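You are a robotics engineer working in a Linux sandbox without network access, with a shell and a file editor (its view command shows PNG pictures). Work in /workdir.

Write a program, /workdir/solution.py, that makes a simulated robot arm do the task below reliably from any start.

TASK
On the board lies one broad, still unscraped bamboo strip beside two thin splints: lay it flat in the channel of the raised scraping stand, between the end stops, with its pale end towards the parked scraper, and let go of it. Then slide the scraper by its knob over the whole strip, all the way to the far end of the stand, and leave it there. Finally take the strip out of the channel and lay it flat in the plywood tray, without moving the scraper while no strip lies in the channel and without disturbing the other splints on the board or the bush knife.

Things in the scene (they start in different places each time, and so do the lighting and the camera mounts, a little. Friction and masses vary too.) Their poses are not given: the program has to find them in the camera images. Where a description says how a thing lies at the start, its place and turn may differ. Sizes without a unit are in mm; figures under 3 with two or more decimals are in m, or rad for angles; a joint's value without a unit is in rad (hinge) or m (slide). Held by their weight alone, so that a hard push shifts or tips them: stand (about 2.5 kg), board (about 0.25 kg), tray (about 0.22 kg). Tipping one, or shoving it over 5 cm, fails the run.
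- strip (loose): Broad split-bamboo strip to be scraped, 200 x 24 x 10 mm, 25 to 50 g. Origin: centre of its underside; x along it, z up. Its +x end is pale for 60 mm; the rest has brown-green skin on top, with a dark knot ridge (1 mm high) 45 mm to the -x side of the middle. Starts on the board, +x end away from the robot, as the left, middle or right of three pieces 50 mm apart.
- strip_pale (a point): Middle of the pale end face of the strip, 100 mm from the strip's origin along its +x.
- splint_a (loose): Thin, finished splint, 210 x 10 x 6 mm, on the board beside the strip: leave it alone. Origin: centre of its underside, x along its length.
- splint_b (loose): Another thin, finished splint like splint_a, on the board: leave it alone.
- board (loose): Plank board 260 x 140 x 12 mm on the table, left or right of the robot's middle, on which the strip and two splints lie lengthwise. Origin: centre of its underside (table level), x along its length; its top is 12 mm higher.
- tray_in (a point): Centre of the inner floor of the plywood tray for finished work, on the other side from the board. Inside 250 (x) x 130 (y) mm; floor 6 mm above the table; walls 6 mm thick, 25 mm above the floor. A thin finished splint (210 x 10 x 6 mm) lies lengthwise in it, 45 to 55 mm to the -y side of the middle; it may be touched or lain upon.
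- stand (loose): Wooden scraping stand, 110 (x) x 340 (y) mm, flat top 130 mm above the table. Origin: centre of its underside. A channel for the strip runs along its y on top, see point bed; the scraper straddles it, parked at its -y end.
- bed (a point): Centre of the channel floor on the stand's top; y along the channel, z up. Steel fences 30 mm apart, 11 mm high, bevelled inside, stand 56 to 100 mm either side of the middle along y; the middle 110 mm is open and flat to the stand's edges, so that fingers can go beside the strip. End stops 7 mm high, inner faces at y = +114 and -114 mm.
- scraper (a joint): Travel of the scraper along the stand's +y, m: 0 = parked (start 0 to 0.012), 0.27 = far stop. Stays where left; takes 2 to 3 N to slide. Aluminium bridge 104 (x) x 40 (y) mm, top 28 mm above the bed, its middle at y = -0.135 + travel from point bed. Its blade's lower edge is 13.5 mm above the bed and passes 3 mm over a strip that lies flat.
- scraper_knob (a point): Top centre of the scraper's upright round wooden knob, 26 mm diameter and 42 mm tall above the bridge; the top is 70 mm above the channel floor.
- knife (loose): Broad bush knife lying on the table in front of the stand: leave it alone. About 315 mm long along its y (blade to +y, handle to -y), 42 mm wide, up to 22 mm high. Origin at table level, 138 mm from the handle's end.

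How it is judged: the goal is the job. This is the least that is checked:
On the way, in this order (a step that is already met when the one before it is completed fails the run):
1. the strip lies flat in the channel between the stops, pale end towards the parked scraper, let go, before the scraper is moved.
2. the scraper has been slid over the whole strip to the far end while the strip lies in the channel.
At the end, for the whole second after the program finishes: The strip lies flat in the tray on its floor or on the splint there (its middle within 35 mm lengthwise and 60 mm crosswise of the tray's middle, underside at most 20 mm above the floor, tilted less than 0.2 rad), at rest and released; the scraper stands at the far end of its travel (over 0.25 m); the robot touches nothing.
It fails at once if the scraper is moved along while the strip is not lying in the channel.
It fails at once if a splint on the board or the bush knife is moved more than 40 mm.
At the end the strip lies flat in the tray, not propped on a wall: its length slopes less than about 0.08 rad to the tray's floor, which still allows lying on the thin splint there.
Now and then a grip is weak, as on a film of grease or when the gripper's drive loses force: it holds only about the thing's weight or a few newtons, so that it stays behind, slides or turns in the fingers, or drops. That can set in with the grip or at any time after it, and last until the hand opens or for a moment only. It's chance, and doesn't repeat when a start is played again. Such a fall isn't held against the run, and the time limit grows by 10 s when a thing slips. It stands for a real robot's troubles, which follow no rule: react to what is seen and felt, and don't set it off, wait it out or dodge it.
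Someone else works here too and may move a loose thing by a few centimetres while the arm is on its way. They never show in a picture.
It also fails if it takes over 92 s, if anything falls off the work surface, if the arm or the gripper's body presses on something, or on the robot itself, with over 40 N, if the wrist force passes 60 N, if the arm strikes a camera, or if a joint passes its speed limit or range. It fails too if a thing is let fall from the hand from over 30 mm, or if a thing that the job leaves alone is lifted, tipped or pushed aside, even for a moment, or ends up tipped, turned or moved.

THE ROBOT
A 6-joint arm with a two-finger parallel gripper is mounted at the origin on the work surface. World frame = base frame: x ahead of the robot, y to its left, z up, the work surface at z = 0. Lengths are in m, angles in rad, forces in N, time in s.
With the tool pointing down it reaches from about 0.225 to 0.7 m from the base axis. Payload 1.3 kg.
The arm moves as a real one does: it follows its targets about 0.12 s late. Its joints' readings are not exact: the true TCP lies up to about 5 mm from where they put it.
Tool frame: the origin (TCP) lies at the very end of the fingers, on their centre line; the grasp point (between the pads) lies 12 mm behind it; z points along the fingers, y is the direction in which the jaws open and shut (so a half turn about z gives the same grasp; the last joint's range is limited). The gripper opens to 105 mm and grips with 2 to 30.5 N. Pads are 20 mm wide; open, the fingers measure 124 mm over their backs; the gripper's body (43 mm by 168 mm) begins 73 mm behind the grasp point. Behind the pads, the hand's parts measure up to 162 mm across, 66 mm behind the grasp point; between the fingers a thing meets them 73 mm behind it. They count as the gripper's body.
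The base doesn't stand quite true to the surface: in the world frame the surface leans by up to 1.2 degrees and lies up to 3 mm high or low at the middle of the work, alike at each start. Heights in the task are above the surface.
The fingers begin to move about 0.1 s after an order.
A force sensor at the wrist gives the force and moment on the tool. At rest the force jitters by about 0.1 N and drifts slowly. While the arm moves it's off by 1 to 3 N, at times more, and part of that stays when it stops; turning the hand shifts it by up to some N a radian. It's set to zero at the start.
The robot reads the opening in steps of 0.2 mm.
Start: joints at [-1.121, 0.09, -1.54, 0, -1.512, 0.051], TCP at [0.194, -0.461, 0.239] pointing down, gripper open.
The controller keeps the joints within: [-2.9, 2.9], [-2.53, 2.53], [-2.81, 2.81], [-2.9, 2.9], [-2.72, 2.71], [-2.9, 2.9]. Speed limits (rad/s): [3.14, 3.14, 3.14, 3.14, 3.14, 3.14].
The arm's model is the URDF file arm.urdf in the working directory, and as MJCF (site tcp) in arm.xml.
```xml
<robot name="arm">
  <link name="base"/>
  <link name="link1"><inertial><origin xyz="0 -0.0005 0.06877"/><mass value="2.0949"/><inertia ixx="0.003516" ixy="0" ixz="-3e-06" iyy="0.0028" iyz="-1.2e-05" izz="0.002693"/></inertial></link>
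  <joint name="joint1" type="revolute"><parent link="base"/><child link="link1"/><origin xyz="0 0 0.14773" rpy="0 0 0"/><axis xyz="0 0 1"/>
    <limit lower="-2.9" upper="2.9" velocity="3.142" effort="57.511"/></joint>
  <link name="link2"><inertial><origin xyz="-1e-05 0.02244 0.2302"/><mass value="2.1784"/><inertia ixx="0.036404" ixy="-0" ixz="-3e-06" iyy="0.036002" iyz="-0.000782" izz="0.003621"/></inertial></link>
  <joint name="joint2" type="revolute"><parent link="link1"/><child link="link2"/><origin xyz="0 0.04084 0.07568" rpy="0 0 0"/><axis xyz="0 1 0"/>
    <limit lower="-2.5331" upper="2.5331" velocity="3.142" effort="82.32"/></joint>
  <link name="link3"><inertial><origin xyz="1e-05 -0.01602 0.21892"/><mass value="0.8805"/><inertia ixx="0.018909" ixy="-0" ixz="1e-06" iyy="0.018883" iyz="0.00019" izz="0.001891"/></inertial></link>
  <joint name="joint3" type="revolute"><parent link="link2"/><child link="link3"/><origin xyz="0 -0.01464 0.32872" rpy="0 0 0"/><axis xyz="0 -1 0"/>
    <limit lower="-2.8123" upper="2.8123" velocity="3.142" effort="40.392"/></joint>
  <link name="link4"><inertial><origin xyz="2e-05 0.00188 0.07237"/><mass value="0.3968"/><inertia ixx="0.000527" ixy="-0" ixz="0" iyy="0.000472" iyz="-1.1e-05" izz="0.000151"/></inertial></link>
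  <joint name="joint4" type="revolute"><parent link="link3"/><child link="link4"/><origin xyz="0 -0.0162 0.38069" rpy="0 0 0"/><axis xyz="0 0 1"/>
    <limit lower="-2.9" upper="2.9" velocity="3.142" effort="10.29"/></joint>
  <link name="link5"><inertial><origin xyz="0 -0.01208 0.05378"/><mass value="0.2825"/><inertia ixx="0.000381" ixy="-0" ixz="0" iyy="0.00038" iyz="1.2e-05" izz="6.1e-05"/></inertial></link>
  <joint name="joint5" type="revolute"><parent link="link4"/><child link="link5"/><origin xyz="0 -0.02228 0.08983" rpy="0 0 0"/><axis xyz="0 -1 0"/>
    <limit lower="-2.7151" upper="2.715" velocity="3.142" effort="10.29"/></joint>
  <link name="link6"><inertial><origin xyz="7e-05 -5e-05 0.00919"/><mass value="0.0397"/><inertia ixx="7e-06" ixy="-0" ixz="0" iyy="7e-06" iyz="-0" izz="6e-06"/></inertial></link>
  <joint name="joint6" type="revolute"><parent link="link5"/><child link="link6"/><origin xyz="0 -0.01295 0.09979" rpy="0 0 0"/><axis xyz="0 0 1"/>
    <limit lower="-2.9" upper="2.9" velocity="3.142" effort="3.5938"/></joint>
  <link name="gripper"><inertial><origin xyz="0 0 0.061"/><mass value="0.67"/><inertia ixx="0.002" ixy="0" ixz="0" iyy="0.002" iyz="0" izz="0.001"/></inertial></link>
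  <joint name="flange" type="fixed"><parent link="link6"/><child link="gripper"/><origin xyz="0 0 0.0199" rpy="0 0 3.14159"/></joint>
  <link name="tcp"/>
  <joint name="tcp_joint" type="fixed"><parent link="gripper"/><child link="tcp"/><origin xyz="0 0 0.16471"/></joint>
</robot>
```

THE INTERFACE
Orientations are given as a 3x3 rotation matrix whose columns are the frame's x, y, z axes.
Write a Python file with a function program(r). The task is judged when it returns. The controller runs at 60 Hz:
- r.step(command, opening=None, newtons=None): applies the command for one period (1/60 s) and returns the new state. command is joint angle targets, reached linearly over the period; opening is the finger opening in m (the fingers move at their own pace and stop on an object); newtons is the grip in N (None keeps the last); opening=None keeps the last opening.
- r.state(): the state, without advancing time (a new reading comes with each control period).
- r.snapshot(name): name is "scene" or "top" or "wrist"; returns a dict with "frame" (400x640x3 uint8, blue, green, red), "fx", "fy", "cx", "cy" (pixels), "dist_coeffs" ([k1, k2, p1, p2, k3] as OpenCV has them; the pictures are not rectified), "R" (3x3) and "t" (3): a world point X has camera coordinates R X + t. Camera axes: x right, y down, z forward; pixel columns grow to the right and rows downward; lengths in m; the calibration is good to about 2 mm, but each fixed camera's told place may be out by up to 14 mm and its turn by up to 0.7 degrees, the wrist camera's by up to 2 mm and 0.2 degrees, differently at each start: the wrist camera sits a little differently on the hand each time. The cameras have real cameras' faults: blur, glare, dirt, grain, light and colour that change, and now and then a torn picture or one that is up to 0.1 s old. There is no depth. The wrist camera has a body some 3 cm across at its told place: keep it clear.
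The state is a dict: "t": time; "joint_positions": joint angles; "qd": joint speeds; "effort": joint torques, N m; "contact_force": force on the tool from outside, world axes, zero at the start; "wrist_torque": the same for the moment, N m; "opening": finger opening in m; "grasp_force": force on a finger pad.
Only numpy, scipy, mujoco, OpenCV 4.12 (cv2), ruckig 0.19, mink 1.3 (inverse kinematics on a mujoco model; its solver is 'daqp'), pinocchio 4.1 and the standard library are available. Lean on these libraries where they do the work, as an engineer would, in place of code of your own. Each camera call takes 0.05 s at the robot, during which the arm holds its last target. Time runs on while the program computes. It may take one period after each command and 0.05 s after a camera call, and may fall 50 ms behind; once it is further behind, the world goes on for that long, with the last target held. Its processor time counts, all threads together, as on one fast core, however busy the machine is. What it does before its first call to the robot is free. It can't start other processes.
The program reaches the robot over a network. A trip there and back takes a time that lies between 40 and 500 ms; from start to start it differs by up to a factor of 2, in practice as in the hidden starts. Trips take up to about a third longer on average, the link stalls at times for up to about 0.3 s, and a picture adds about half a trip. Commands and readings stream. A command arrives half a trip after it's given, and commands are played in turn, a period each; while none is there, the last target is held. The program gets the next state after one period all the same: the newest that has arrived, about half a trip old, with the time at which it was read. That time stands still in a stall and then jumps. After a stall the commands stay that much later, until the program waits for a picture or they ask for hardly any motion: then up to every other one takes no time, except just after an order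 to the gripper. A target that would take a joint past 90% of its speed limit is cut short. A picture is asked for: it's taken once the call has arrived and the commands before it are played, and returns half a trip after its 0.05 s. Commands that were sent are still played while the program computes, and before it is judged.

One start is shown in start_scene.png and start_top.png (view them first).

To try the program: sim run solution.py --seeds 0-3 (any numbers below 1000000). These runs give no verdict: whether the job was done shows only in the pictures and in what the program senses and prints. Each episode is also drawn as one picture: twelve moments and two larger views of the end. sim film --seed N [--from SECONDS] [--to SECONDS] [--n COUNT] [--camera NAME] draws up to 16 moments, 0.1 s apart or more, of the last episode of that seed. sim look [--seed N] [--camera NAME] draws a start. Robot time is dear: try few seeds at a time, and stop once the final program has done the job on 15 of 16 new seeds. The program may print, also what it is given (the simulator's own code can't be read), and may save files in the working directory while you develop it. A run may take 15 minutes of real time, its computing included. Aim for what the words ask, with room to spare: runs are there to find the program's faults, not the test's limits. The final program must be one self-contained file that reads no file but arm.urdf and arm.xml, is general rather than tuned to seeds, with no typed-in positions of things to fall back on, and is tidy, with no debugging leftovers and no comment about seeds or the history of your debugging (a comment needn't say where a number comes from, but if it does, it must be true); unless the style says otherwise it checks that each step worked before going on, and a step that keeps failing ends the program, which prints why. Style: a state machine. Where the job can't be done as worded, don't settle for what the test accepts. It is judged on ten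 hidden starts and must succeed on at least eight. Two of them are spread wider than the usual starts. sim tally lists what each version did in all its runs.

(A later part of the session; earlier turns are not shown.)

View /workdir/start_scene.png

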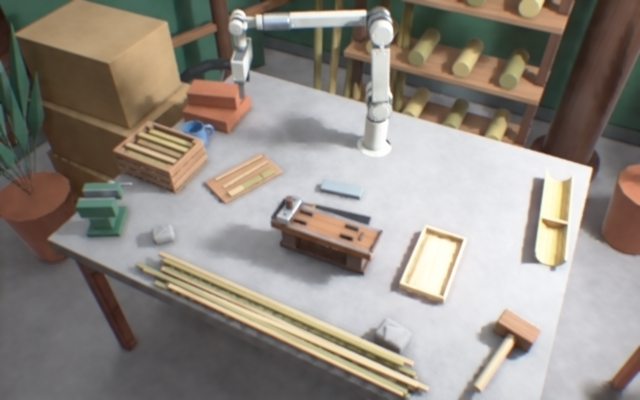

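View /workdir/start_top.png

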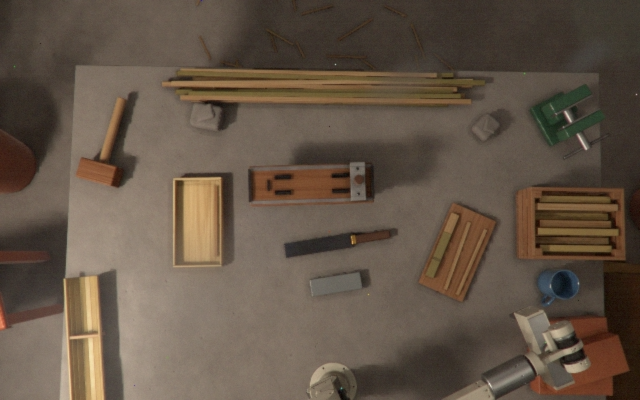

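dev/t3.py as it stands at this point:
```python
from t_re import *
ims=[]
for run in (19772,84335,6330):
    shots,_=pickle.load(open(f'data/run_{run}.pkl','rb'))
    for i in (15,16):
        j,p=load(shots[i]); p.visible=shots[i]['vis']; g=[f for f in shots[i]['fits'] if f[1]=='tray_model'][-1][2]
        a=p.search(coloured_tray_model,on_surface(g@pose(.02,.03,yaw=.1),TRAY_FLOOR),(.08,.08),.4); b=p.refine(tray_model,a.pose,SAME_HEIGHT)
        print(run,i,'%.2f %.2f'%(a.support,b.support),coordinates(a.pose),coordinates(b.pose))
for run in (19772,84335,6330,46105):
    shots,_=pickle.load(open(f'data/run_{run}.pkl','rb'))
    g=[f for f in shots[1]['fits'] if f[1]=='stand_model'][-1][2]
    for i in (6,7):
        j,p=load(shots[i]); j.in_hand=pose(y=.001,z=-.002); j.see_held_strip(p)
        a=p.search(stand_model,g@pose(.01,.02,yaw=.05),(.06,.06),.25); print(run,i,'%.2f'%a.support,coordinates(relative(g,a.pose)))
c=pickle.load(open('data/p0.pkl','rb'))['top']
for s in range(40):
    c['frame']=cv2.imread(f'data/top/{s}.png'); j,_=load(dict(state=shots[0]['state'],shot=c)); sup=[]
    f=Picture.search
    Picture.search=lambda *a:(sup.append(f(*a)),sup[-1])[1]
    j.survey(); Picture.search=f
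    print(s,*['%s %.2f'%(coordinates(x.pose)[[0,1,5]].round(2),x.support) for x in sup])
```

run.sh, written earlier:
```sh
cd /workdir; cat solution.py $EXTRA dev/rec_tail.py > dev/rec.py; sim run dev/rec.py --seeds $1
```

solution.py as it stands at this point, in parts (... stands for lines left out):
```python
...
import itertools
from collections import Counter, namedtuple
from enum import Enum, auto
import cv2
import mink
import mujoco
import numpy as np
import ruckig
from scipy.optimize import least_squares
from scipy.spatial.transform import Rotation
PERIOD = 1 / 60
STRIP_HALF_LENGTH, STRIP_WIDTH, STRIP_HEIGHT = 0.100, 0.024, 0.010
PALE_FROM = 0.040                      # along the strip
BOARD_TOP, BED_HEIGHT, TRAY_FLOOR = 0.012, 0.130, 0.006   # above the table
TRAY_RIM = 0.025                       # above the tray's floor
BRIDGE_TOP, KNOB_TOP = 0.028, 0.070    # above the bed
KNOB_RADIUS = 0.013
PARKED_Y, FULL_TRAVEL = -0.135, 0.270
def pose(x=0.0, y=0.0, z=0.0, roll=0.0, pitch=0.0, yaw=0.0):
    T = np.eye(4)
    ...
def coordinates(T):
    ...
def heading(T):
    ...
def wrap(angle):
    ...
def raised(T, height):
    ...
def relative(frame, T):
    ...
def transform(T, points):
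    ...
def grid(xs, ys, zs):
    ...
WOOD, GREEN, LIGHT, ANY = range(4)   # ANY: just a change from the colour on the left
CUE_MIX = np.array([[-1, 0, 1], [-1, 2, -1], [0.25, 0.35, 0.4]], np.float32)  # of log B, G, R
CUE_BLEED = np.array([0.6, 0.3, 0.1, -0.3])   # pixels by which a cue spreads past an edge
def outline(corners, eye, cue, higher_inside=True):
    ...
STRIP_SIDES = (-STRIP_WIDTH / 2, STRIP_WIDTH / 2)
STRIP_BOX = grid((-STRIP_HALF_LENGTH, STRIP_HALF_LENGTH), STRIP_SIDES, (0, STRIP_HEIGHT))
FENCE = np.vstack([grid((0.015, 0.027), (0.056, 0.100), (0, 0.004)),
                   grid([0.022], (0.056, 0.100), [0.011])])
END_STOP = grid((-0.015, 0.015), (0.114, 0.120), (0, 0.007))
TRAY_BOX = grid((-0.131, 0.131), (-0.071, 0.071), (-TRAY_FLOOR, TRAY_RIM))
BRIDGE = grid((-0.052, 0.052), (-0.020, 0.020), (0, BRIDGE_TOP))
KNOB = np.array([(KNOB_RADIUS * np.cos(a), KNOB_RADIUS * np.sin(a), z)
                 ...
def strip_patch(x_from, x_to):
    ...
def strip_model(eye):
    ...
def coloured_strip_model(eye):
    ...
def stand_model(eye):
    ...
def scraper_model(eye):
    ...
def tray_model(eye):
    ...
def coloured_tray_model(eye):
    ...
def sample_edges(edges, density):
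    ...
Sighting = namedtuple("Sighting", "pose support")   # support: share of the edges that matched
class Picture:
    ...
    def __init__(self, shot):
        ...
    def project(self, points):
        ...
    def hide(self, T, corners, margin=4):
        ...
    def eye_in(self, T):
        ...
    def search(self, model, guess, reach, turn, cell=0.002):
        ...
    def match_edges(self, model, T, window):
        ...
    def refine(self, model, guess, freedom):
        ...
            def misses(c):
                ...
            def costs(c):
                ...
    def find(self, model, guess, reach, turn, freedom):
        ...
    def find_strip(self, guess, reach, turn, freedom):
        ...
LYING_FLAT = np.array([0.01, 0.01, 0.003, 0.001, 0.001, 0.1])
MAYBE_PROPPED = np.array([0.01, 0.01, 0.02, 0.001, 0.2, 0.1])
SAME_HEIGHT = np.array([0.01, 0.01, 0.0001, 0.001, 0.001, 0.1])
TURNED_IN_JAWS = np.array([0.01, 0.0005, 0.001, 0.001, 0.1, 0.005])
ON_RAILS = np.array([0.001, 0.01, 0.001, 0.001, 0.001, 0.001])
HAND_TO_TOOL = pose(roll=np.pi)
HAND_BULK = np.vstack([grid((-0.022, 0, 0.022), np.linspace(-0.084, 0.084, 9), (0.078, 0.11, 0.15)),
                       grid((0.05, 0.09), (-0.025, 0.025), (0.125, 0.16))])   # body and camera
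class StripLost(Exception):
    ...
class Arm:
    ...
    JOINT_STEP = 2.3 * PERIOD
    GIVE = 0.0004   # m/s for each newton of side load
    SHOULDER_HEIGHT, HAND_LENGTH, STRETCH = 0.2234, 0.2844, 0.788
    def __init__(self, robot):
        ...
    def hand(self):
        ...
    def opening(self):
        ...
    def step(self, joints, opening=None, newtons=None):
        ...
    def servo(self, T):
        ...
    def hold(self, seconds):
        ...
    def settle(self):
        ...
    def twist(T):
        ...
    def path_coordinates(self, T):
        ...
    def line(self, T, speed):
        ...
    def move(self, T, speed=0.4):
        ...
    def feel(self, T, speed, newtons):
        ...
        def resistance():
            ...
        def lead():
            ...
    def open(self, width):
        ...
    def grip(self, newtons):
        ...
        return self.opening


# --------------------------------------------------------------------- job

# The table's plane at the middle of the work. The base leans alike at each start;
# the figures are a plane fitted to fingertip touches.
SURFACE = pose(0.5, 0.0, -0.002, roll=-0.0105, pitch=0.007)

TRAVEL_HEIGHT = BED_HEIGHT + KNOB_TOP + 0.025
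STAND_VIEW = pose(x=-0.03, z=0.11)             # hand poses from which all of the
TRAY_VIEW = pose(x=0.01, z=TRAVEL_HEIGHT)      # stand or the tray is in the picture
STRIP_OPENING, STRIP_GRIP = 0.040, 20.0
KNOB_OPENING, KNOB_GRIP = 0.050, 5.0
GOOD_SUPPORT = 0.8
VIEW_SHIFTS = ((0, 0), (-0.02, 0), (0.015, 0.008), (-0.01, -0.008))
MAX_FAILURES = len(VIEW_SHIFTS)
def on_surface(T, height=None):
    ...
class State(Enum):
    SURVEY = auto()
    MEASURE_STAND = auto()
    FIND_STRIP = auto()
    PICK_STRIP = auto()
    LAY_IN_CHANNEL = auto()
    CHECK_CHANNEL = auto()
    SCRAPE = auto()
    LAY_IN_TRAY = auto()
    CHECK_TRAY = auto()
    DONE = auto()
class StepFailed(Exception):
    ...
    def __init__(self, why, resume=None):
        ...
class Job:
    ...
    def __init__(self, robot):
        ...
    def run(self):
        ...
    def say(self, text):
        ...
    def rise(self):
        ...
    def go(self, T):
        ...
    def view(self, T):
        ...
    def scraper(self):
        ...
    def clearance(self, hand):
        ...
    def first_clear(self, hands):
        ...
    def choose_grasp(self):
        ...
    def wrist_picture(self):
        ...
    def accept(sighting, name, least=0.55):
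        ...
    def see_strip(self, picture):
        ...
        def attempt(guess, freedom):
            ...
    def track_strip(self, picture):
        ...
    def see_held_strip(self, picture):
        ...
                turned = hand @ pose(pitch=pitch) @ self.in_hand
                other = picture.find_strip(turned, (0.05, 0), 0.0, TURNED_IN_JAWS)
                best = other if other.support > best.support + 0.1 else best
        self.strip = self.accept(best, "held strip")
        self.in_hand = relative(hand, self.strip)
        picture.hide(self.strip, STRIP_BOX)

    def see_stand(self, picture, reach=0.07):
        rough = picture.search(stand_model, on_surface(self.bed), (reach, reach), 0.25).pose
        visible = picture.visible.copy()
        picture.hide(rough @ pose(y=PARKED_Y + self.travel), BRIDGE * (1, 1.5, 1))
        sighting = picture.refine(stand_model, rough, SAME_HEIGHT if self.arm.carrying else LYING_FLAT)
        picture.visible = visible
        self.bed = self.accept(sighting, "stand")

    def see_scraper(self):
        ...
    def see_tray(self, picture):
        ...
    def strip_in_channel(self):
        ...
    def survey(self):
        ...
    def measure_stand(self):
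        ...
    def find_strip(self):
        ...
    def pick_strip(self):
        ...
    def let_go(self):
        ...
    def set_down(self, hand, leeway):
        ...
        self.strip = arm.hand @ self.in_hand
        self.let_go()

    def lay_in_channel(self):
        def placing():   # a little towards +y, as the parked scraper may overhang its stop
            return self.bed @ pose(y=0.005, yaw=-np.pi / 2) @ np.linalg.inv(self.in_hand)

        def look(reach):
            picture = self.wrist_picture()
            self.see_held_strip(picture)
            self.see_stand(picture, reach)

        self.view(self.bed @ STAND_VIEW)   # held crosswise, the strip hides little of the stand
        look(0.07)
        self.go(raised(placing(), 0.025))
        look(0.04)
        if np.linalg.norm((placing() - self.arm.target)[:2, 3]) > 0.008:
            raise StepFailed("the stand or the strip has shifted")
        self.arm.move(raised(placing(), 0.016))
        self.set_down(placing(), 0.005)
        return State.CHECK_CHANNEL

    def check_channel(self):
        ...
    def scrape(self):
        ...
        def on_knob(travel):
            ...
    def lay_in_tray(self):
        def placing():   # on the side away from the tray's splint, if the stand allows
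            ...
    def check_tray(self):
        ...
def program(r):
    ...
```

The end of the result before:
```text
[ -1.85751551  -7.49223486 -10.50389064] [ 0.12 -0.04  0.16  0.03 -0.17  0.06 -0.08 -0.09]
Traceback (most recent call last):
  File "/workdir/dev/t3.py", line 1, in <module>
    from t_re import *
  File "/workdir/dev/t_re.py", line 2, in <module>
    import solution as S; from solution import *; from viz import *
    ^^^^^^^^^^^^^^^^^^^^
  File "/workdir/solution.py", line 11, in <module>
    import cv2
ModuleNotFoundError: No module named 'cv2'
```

```bash
cd /workdir; sed -i 's/roll=-0.0105, pitch=0.007)/roll=-0.0105, pitch=0.0075)/' solution.py; python3 dev/t3.py
```

```text
19772 15 0.85 0.98 [ 0.3551  0.3998  0.0009 -0.01    0.0082  0.0635] [ 0.3566  0.4024  0.0009 -0.01    0.0083  0.068 ]
19772 16 0.82 0.71 [ 0.3551  0.3989  0.0009 -0.01    0.0082  0.0637] [ 0.3542  0.3975  0.0009 -0.01    0.0078  0.068 ]
84335 15 0.89 1.00 [ 0.5133 -0.2871  0.0069 -0.0108  0.007  -0.0439] [ 0.5123 -0.2869  0.0069 -0.0108  0.0071 -0.0406]
84335 16 0.90 1.00 [ 0.5123 -0.2863  0.0069 -0.0108  0.007  -0.0425] [ 0.512  -0.287   0.007  -0.0107  0.0073 -0.0379]
6330 15 0.90 1.00 [ 0.4141  0.2435  0.0021 -0.0111  0.0066 -0.0864] [ 0.413   0.2437  0.0021 -0.0112  0.0068 -0.0832]
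6330 16 0.89 1.00 [ 0.4142  0.2434  0.0021 -0.0111  0.0065 -0.0882] [ 0.4131  0.2437  0.0022 -0.011   0.0072 -0.0832]
19772 6 0.49 [ 0.0009  0.0015 -0.     -0.      0.      0.0115]
19772 7 0.70 [ 0.003  -0.0004  0.      0.      0.     -0.0462]
84335 6 0.55 [ 0.0014 -0.0085  0.      0.      0.      0.0115]
84335 7 0.67 [-0.0008 -0.0046  0.      0.      0.      0.0115]
6330 6 0.55 [ 0.0033 -0.0064  0.      0.      0.     -0.0077]
6330 7 0.65 [ 0.001  -0.0005  0.      0.      0.      0.0115]
46105 6 0.51 [0.0009 0.0015 0.     0.     0.     0.0115]
46105 7 0.50 [ 0.003  -0.0004  0.      0.      0.     -0.0077]
0 [ 0.69 -0.    0.  ] 0.54 [ 0.38 -0.25 -0.55] 0.77 [0.35 0.4  0.08] 0.72
1 [0.63 0.09 0.11] 0.65 [ 0.51 -0.18  0.18] 0.78 [ 0.41  0.26 -0.08] 0.74
2 [ 0.71 -0.01 -0.08] 0.61 [ 0.4  -0.43 -0.18] 0.76 [ 0.52  0.3  -0.04] 0.76
3 [ 0.69 -0.    0.03] 0.56 [ 0.52  0.27 -0.27] 0.78 [ 0.54 -0.28  0.  ] 0.75
4 [ 0.6   0.07 -0.03] 0.52 [0.39 0.32 0.27] 0.76 [ 0.57 -0.22  0.04] 0.74
5 [ 0.67 -0.06  0.03] 0.57 [ 0.44 -0.26 -0.05] 0.80 [0.55 0.4  0.04] 0.73
6 [ 0.58 -0.02  0.11] 0.57 [0.44 0.26 0.09] 0.79 [ 0.34 -0.35  0.2 ] 0.73
7 [0.55 0.03 0.11] 0.54 [0.38 0.46 0.32] 0.74 [ 0.4  -0.35  0.  ] 0.75
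8 [0.68 0.03 0.06] 0.46 [ 0.36  0.23 -0.5 ] 0.78 [ 0.44 -0.38 -0.16] 0.73
9 [0.68 0.01 0.08] 0.57 [ 0.39 -0.33 -0.14] 0.76 [ 0.44  0.4  -0.25] 0.70
10 [ 0.63 -0.06  0.14] 0.59 [ 0.35  0.35 -0.23] 0.76 [ 0.48 -0.39  0.  ] 0.75
11 [0.58 0.   0.03] 0.56 [0.53 0.26 0.  ] 0.65 [ 0.5  -0.3   0.12] 0.71
12 [0.62 0.03 0.11] 0.59 [ 0.55  0.35 -0.6 ] 0.74 [ 0.45 -0.34  0.12] 0.74
13 [ 0.61 -0.05  0.06] 0.60 [0.43 0.39 0.27] 0.73 [ 0.41 -0.32 -0.08] 0.72
14 [ 0.62 -0.13  0.  ] 0.59 [ 0.43 -0.4   0.37] 0.79 [0.5  0.34 0.2 ] 0.74
15 [ 0.63  0.15 -0.06] 0.51 [ 0.36  0.24 -0.14] 0.75 [ 0.43 -0.35  0.04] 0.75
16 [ 0.64 -0.08 -0.03] 0.52 [ 0.38  0.29 -0.18] 0.76 [ 0.41 -0.3   0.2 ] 0.72
17 [ 0.55 -0.    0.  ] 0.52 [ 0.47  0.43 -0.09] 0.76 [ 0.58 -0.37 -0.25] 0.71
18 [ 0.59  0.14 -0.08] 0.51 [ 0.55 -0.28  0.23] 0.74 [0.57 0.39 0.12] 0.73
19 [ 0.61 -0.01  0.08] 0.55 [ 0.42  0.33 -0.14] 0.74 [ 0.45 -0.28 -0.12] 0.75
20 [ 0.66 -0.05  0.  ] 0.56 [ 0.39 -0.37 -0.18] 0.77 [ 0.41  0.42 -0.08] 0.74
21 [ 0.69  0.06 -0.11] 0.52 [0.45 0.27 0.5 ] 0.77 [ 0.42 -0.36  0.2 ] 0.72
22 [0.7  0.06 0.06] 0.63 [ 0.51 -0.3  -0.5 ] 0.75 [0.44 0.3  0.  ] 0.74
23 [ 0.56  0.05 -0.08] 0.55 [ 0.42 -0.49 -0.09] 0.76 [ 0.58  0.31 -0.16] 0.73
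24 [0.6  0.06 0.11] 0.58 [ 0.45 -0.35 -0.05] 0.78 [0.44 0.31 0.  ] 0.80
25 [ 0.54  0.09 -0.03] 0.51 [0.45 0.38 0.18] 0.75 [ 0.56 -0.27 -0.04] 0.73
26 [0.63 0.09 0.03] 0.58 [ 0.4  -0.31 -0.27] 0.79 [0.43 0.39 0.16] 0.74
27 [0.59 0.09 0.03] 0.51 [ 0.56 -0.29 -0.18] 0.79 [0.46 0.44 0.16] 0.74
28 [0.57 0.05 0.14] 0.53 [ 0.41 -0.33  0.23] 0.73 [0.42 0.39 0.  ] 0.74
29 [0.64 0.08 0.17] 0.57 [ 0.44  0.33 -0.37] 0.79 [ 0.39 -0.38 -0.12] 0.74
30 [ 0.64 -0.    0.06] 0.59 [ 0.4   0.35 -0.05] 0.78 [ 0.48 -0.39  0.2 ] 0.75
31 [0.59 0.05 0.17] 0.62 [ 0.37 -0.49 -0.27] 0.73 [0.4  0.3  0.08] 0.75
32 [ 0.68 -0.03  0.06] 0.62 [0.39 0.44 0.55] 0.61 [ 0.48 -0.44  0.08] 0.73
33 [ 0.59 -0.   -0.03] 0.56 [ 0.39  0.19 -0.64] 0.71 [ 0.48 -0.38 -0.04] 0.74
34 [ 0.52 -0.06  0.06] 0.50 [ 0.47 -0.44  0.27] 0.77 [0.45 0.22 0.12] 0.75
35 [0.54 0.07 0.11] 0.55 [ 0.48 -0.29 -0.32] 0.80 [0.44 0.4  0.08] 0.76
36 [ 0.61 -0.02 -0.03] 0.56 [ 0.48  0.37 -0.14] 0.76 [ 0.4  -0.34 -0.08] 0.74
37 [0.66 0.03 0.11] 0.61 [ 0.48  0.35 -0.09] 0.78 [ 0.5  -0.38 -0.08] 0.73
38 [ 0.62 -0.05 -0.11] 0.56 [ 0.51  0.38 -0.14] 0.78 [ 0.34 -0.41  0.12] 0.74
39 [0.63 0.04 0.  ] 0.57 [ 0.37 -0.28  0.27] 0.75 [0.4  0.36 0.04] 0.75
```

```bash
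cd /workdir; python3 - <<'E'
exec(open('dev/ed.py').read())
rep("def see_stand(self, picture, reach=0.07):","def see_stand(self, picture, reach=0.07, turn=0.25):")
rep("(reach, reach), 0.25).pose","(reach, reach), turn).pose")
rep("def look(reach):","def look(**search):"); rep("self.see_stand(picture, reach)","self.see_stand(picture, **search)")
rep("look(0.07)","look()"); rep("look(0.04)","look(reach=0.04, turn=0.0)")
save()
E
bash dev/run.sh 2,9,11,18,23,32
```

```text
seed 2: ran (64.7 s, 0.77 s of it while the program computed)
  peaks (forces smoothed over 0.04 s; joint_speed as a share of its limit): {'wrist_N': 11.12, 'joint_speed': 0.51}; upsets: ['stand was moved 19 mm at 17.7 s']
  printed:
      0.0 s  SURVEY
      0.6 s  MEASURE_STAND
      3.1 s  PICK_STRIP
       touch [ 0.3831 -0.4009  0.0153] seen 0.013853579531730323
     12.4 s  LAY_IN_CHANNEL
     18.6 s    failed: the stand or the strip has shifted
     18.6 s  LAY_IN_CHANNEL
       bears True -0.0010389889271714414 [0.7217 0.0025 0.1282] [ 0.      0.0005 -0.0033 -0.0008  0.0016 -0.004 ]
     27.8 s  CHECK_CHANNEL
       chan 0.012939121887119832 0.10458434498729474 0.007929534491481805
     31.0 s  SCRAPE
       travel 0.008008654274499094
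       stop True
       travel 0.27009090120762136 0.025896
       travel 0.2693534389655897
     42.8 s  PICK_STRIP
       touch [0.7228 0.0033 0.1265] seen 0.12390567146652935
     52.5 s  LAY_IN_TRAY
       bears True -0.002218208933325423 [0.5122 0.3388 0.0021] [ 0.0003  0.0006 -0.004   0.0005  0.0023  0.0035]
     61.3 s  CHECK_TRAY
       tray 0.10071689888762889 0.02336576900274711 0.008332282513600884 -0.00026421224356367715
     63.3 s  done: the scraped strip lies in the tray
    data/run_46105.pkl
seed 9: ran (62.88 s, 0.78 s of it while the program computed)
  peaks (forces smoothed over 0.04 s; joint_speed as a share of its limit): {'wrist_N': 14.58, 'joint_speed': 0.49}; upsets: ['stand was moved 22 mm at 17.3 s']
  printed:
      0.0 s  SURVEY
      0.6 s  MEASURE_STAND
      3.1 s  PICK_STRIP
       touch [ 0.3995 -0.3253  0.0145] seen 0.013906604265481683
     12.3 s  LAY_IN_CHANNEL
     18.1 s    failed: the stand or the strip has shifted
     18.1 s  LAY_IN_CHANNEL
       bears True -0.0006989692316510809 [0.6775 0.003  0.1286] [-0.0001  0.0003 -0.0022 -0.0007  0.0014 -0.0019]
     26.8 s  CHECK_CHANNEL
       chan 0.012604284301767492 0.10545071375580797 0.008355666347988414
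     29.7 s  SCRAPE
       travel 0.009114919902563995
       stop True
       travel 0.2700801162211126 0.025896
       travel 0.2702750834392606
     41.5 s  PICK_STRIP
       touch [0.6779 0.0039 0.1269] seen 0.1254326439169109
     50.5 s  LAY_IN_TRAY
       bears True -0.001351323379845863 [0.4546 0.4242 0.001 ] [ 0.0003 -0.0001 -0.0025  0.0011  0.0022  0.0034]
     59.3 s  CHECK_TRAY
       tray 0.10025263484758047 0.023821188624548104 0.009489642354134046 5.042838223106274e-06
     61.5 s  done: the scraped strip lies in the tray
    data/run_55783.pkl
seed 11: ran (55.62 s, 0.79 s of it while the program computed)
  peaks (forces smoothed over 0.04 s; joint_speed as a share of its limit): {'wrist_N': 9.72, 'joint_speed': 0.61}
  printed:
      0.0 s  SURVEY
      0.6 s  MEASURE_STAND
      3.0 s  PICK_STRIP
       touch [0.4847 0.285  0.0086] seen 0.004774481928296782
     12.3 s  LAY_IN_CHANNEL
       bears True -0.0012185658391262455 [0.5673 0.054  0.1305] [ 0.0283  0.0004 -0.0131  0.0002  0.2491 -0.0037]
     20.9 s  CHECK_CHANNEL
       chan 0.01263307001738483 0.10423118496210579 0.0076213706874246785
     23.9 s  SCRAPE
       travel 0.003218945332399914
       stop True
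       travel 0.27076387817364256 0.025896
       travel 0.26963961730170294
     35.2 s  PICK_STRIP
       touch [0.5687 0.0259 0.1276] seen 0.12439496046148661
     43.6 s  LAY_IN_TRAY
       bears True -0.002588994146105368 [ 0.4702 -0.2759  0.0087] [ 0.0003  0.0004 -0.0042  0.0011  0.0018  0.0044]
     52.3 s  CHECK_TRAY
       tray 0.10017280262789181 0.022621486518679595 0.009154848187985466 -0.0005112643827818182
     54.2 s  done: the scraped strip lies in the tray
    data/run_64202.pkl
seed 18: stopped at 102.01 s: out of time (102.01 s, 1.03 s of it while the program computed)
  peaks (forces smoothed over 0.04 s; joint_speed as a share of its limit): {'wrist_N': 9.95, 'joint_speed': 0.56}; upsets: ['stand was moved 35 mm at 17.9 s']
  printed:
      0.0 s  SURVEY
      0.4 s  MEASURE_STAND
      3.2 s  PICK_STRIP
       touch [ 0.5213 -0.2851  0.0132] seen 0.013465634832941083
     12.7 s  LAY_IN_CHANNEL
     18.8 s    failed: the stand can't be made out
     18.8 s  LAY_IN_CHANNEL
       bears True -0.0010752343325963754 [0.6171 0.1503 0.1274] [-0.0001  0.0007 -0.0019 -0.0011 -0.0074  0.    ]
     27.8 s  CHECK_CHANNEL
       chan 0.012859062557157946 0.10544758307939628 0.008627327749926706
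     30.7 s  SCRAPE
       travel 0.01138170358234851
       stop True
       travel 0.2701941173961111 0.025896
       travel 0.27011661334718395
     42.3 s  PICK_STRIP
       touch [0.6184 0.1517 0.1257] seen 0.12427697614413856
     51.1 s  LAY_IN_TRAY
       bears True 0.0003296725466113262 [0.5603 0.4185 0.0001] [ 0.0002  0.0004 -0.0007  0.0016  0.0045  0.0002]
     59.9 s  CHECK_TRAY
       tray 0.10888218275270325 0.04109453003918302 0.03368674392029184 0.07871921010654208
     61.7 s    failed: the strip doesn't lie flat in the tray
     61.7 s  PICK_STRIP
     69.4 s  LAY_IN_TRAY
       bears True 0.006185288897324087 [0.5452 0.4163 0.0005] [ 0.0152  0.0009  0.005  -0.0007  0.0012  0.0071]
     76.8 s  CHECK_TRAY
       tray 0.11137638379988823 0.04090442589022675 0.03333198481189333 0.096335374448884
     78.7 s    failed: the strip doesn't lie flat in the tray
     78.7 s  PICK_STRIP
     85.7 s  LAY_IN_TRAY
       bears True -0.0009338188800701273 [ 0.5467  0.4159 -0.0004] [ 0.0124  0.0005 -0.0027 -0.0021  0.098  -0.0039]
     93.5 s  CHECK_TRAY
       tray 0.10569528297175575 0.04157732170439481 0.04811877762642793 0.14810598220685017
     96.0 s    failed: the strip doesn't lie flat in the tray
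     96.0 s  PICK_STRIP
    data/run_8696.pkl
seed 23: ran (35.11 s, 0.61 s of it while the program computed)
  peaks (forces smoothed over 0.04 s; joint_speed as a share of its limit): {'wrist_N': 5.6, 'joint_speed': 0.36}; upsets: ['stand was moved 27 mm at 2.1 s']
  printed:
      0.0 s  SURVEY
      0.7 s  MEASURE_STAND
      3.2 s  PICK_STRIP
       touch [ 0.4306 -0.4573  0.0254] seen 0.015606013518419958
     12.7 s    failed: the jaws stopped at 0 mm, not at the strip's width
     12.7 s  PICK_STRIP
       touch [ 0.4305 -0.4573  0.0253] seen 0.015285173792295577
     19.5 s    failed: the jaws stopped at 0 mm, not at the strip's width
     19.5 s  PICK_STRIP
       touch [ 0.4305 -0.4575  0.0254] seen 0.0156612543524417
     26.2 s    failed: the jaws stopped at 0 mm, not at the strip's width
     26.2 s  PICK_STRIP
       touch [ 0.4307 -0.4574  0.0253] seen 0.015550758673078301
     32.9 s    failed: the jaws stopped at 0 mm, not at the strip's width
     32.9 s  giving up: PICK_STRIP keeps failing, last because the jaws stopped at 0 mm, not at the strip's width
    data/run_5778.pkl
seed 32: ran (59.69 s, 0.97 s of it while the program computed)
  peaks (forces smoothed over 0.04 s; joint_speed as a share of its limit): {'wrist_N': 10.74, 'joint_speed': 0.64}
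  printed:
      0.0 s  SURVEY
      0.6 s  MEASURE_STAND
      3.1 s  PICK_STRIP
       touch [0.3923 0.4689 0.0055] seen 0.005690260971507222
     13.0 s  LAY_IN_CHANNEL
       bears True -0.0021460644741797263 [ 0.6835 -0.0066  0.1284] [ 0.      0.0011 -0.0019  0.0006  0.0019 -0.0034]
     23.0 s  CHECK_CHANNEL
       chan 0.013188615564722067 0.10481980510773908 0.007551595426481674
     26.0 s  SCRAPE
       travel 0.009010690554824369
       stop True
       travel 0.2710551293898815 0.025896
       travel 0.26922387955255583
     38.4 s  PICK_STRIP
       touch [ 0.6852 -0.0049  0.1269] seen 0.12577742502942232
     47.7 s  LAY_IN_TRAY
       bears True -0.0004481320731323079 [ 0.4764 -0.3987  0.0099] [ 0.0001  0.0012 -0.0021  0.0011  0.0188  0.0014]
     56.3 s  CHECK_TRAY
       tray 0.10034417447521339 0.023986403175492214 0.008238280885863158 -5.220842165907297e-05
     58.3 s  done: the scraped strip lies in the tray
    data/run_22724.pkl
seed 2 drawn, picture: /workdir/pics/film_13_2.png
seed 9 drawn, picture: /workdir/pics/film_13_9.png
seed 11 drawn, picture: /workdir/pics/film_13_11.png
seed 18 drawn, picture: /workdir/pics/film_13_18.png
seed 23 drawn, picture: /workdir/pics/film_13_23.png
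seed 32 drawn, picture: /workdir/pics/film_13_32.png
6 run
```

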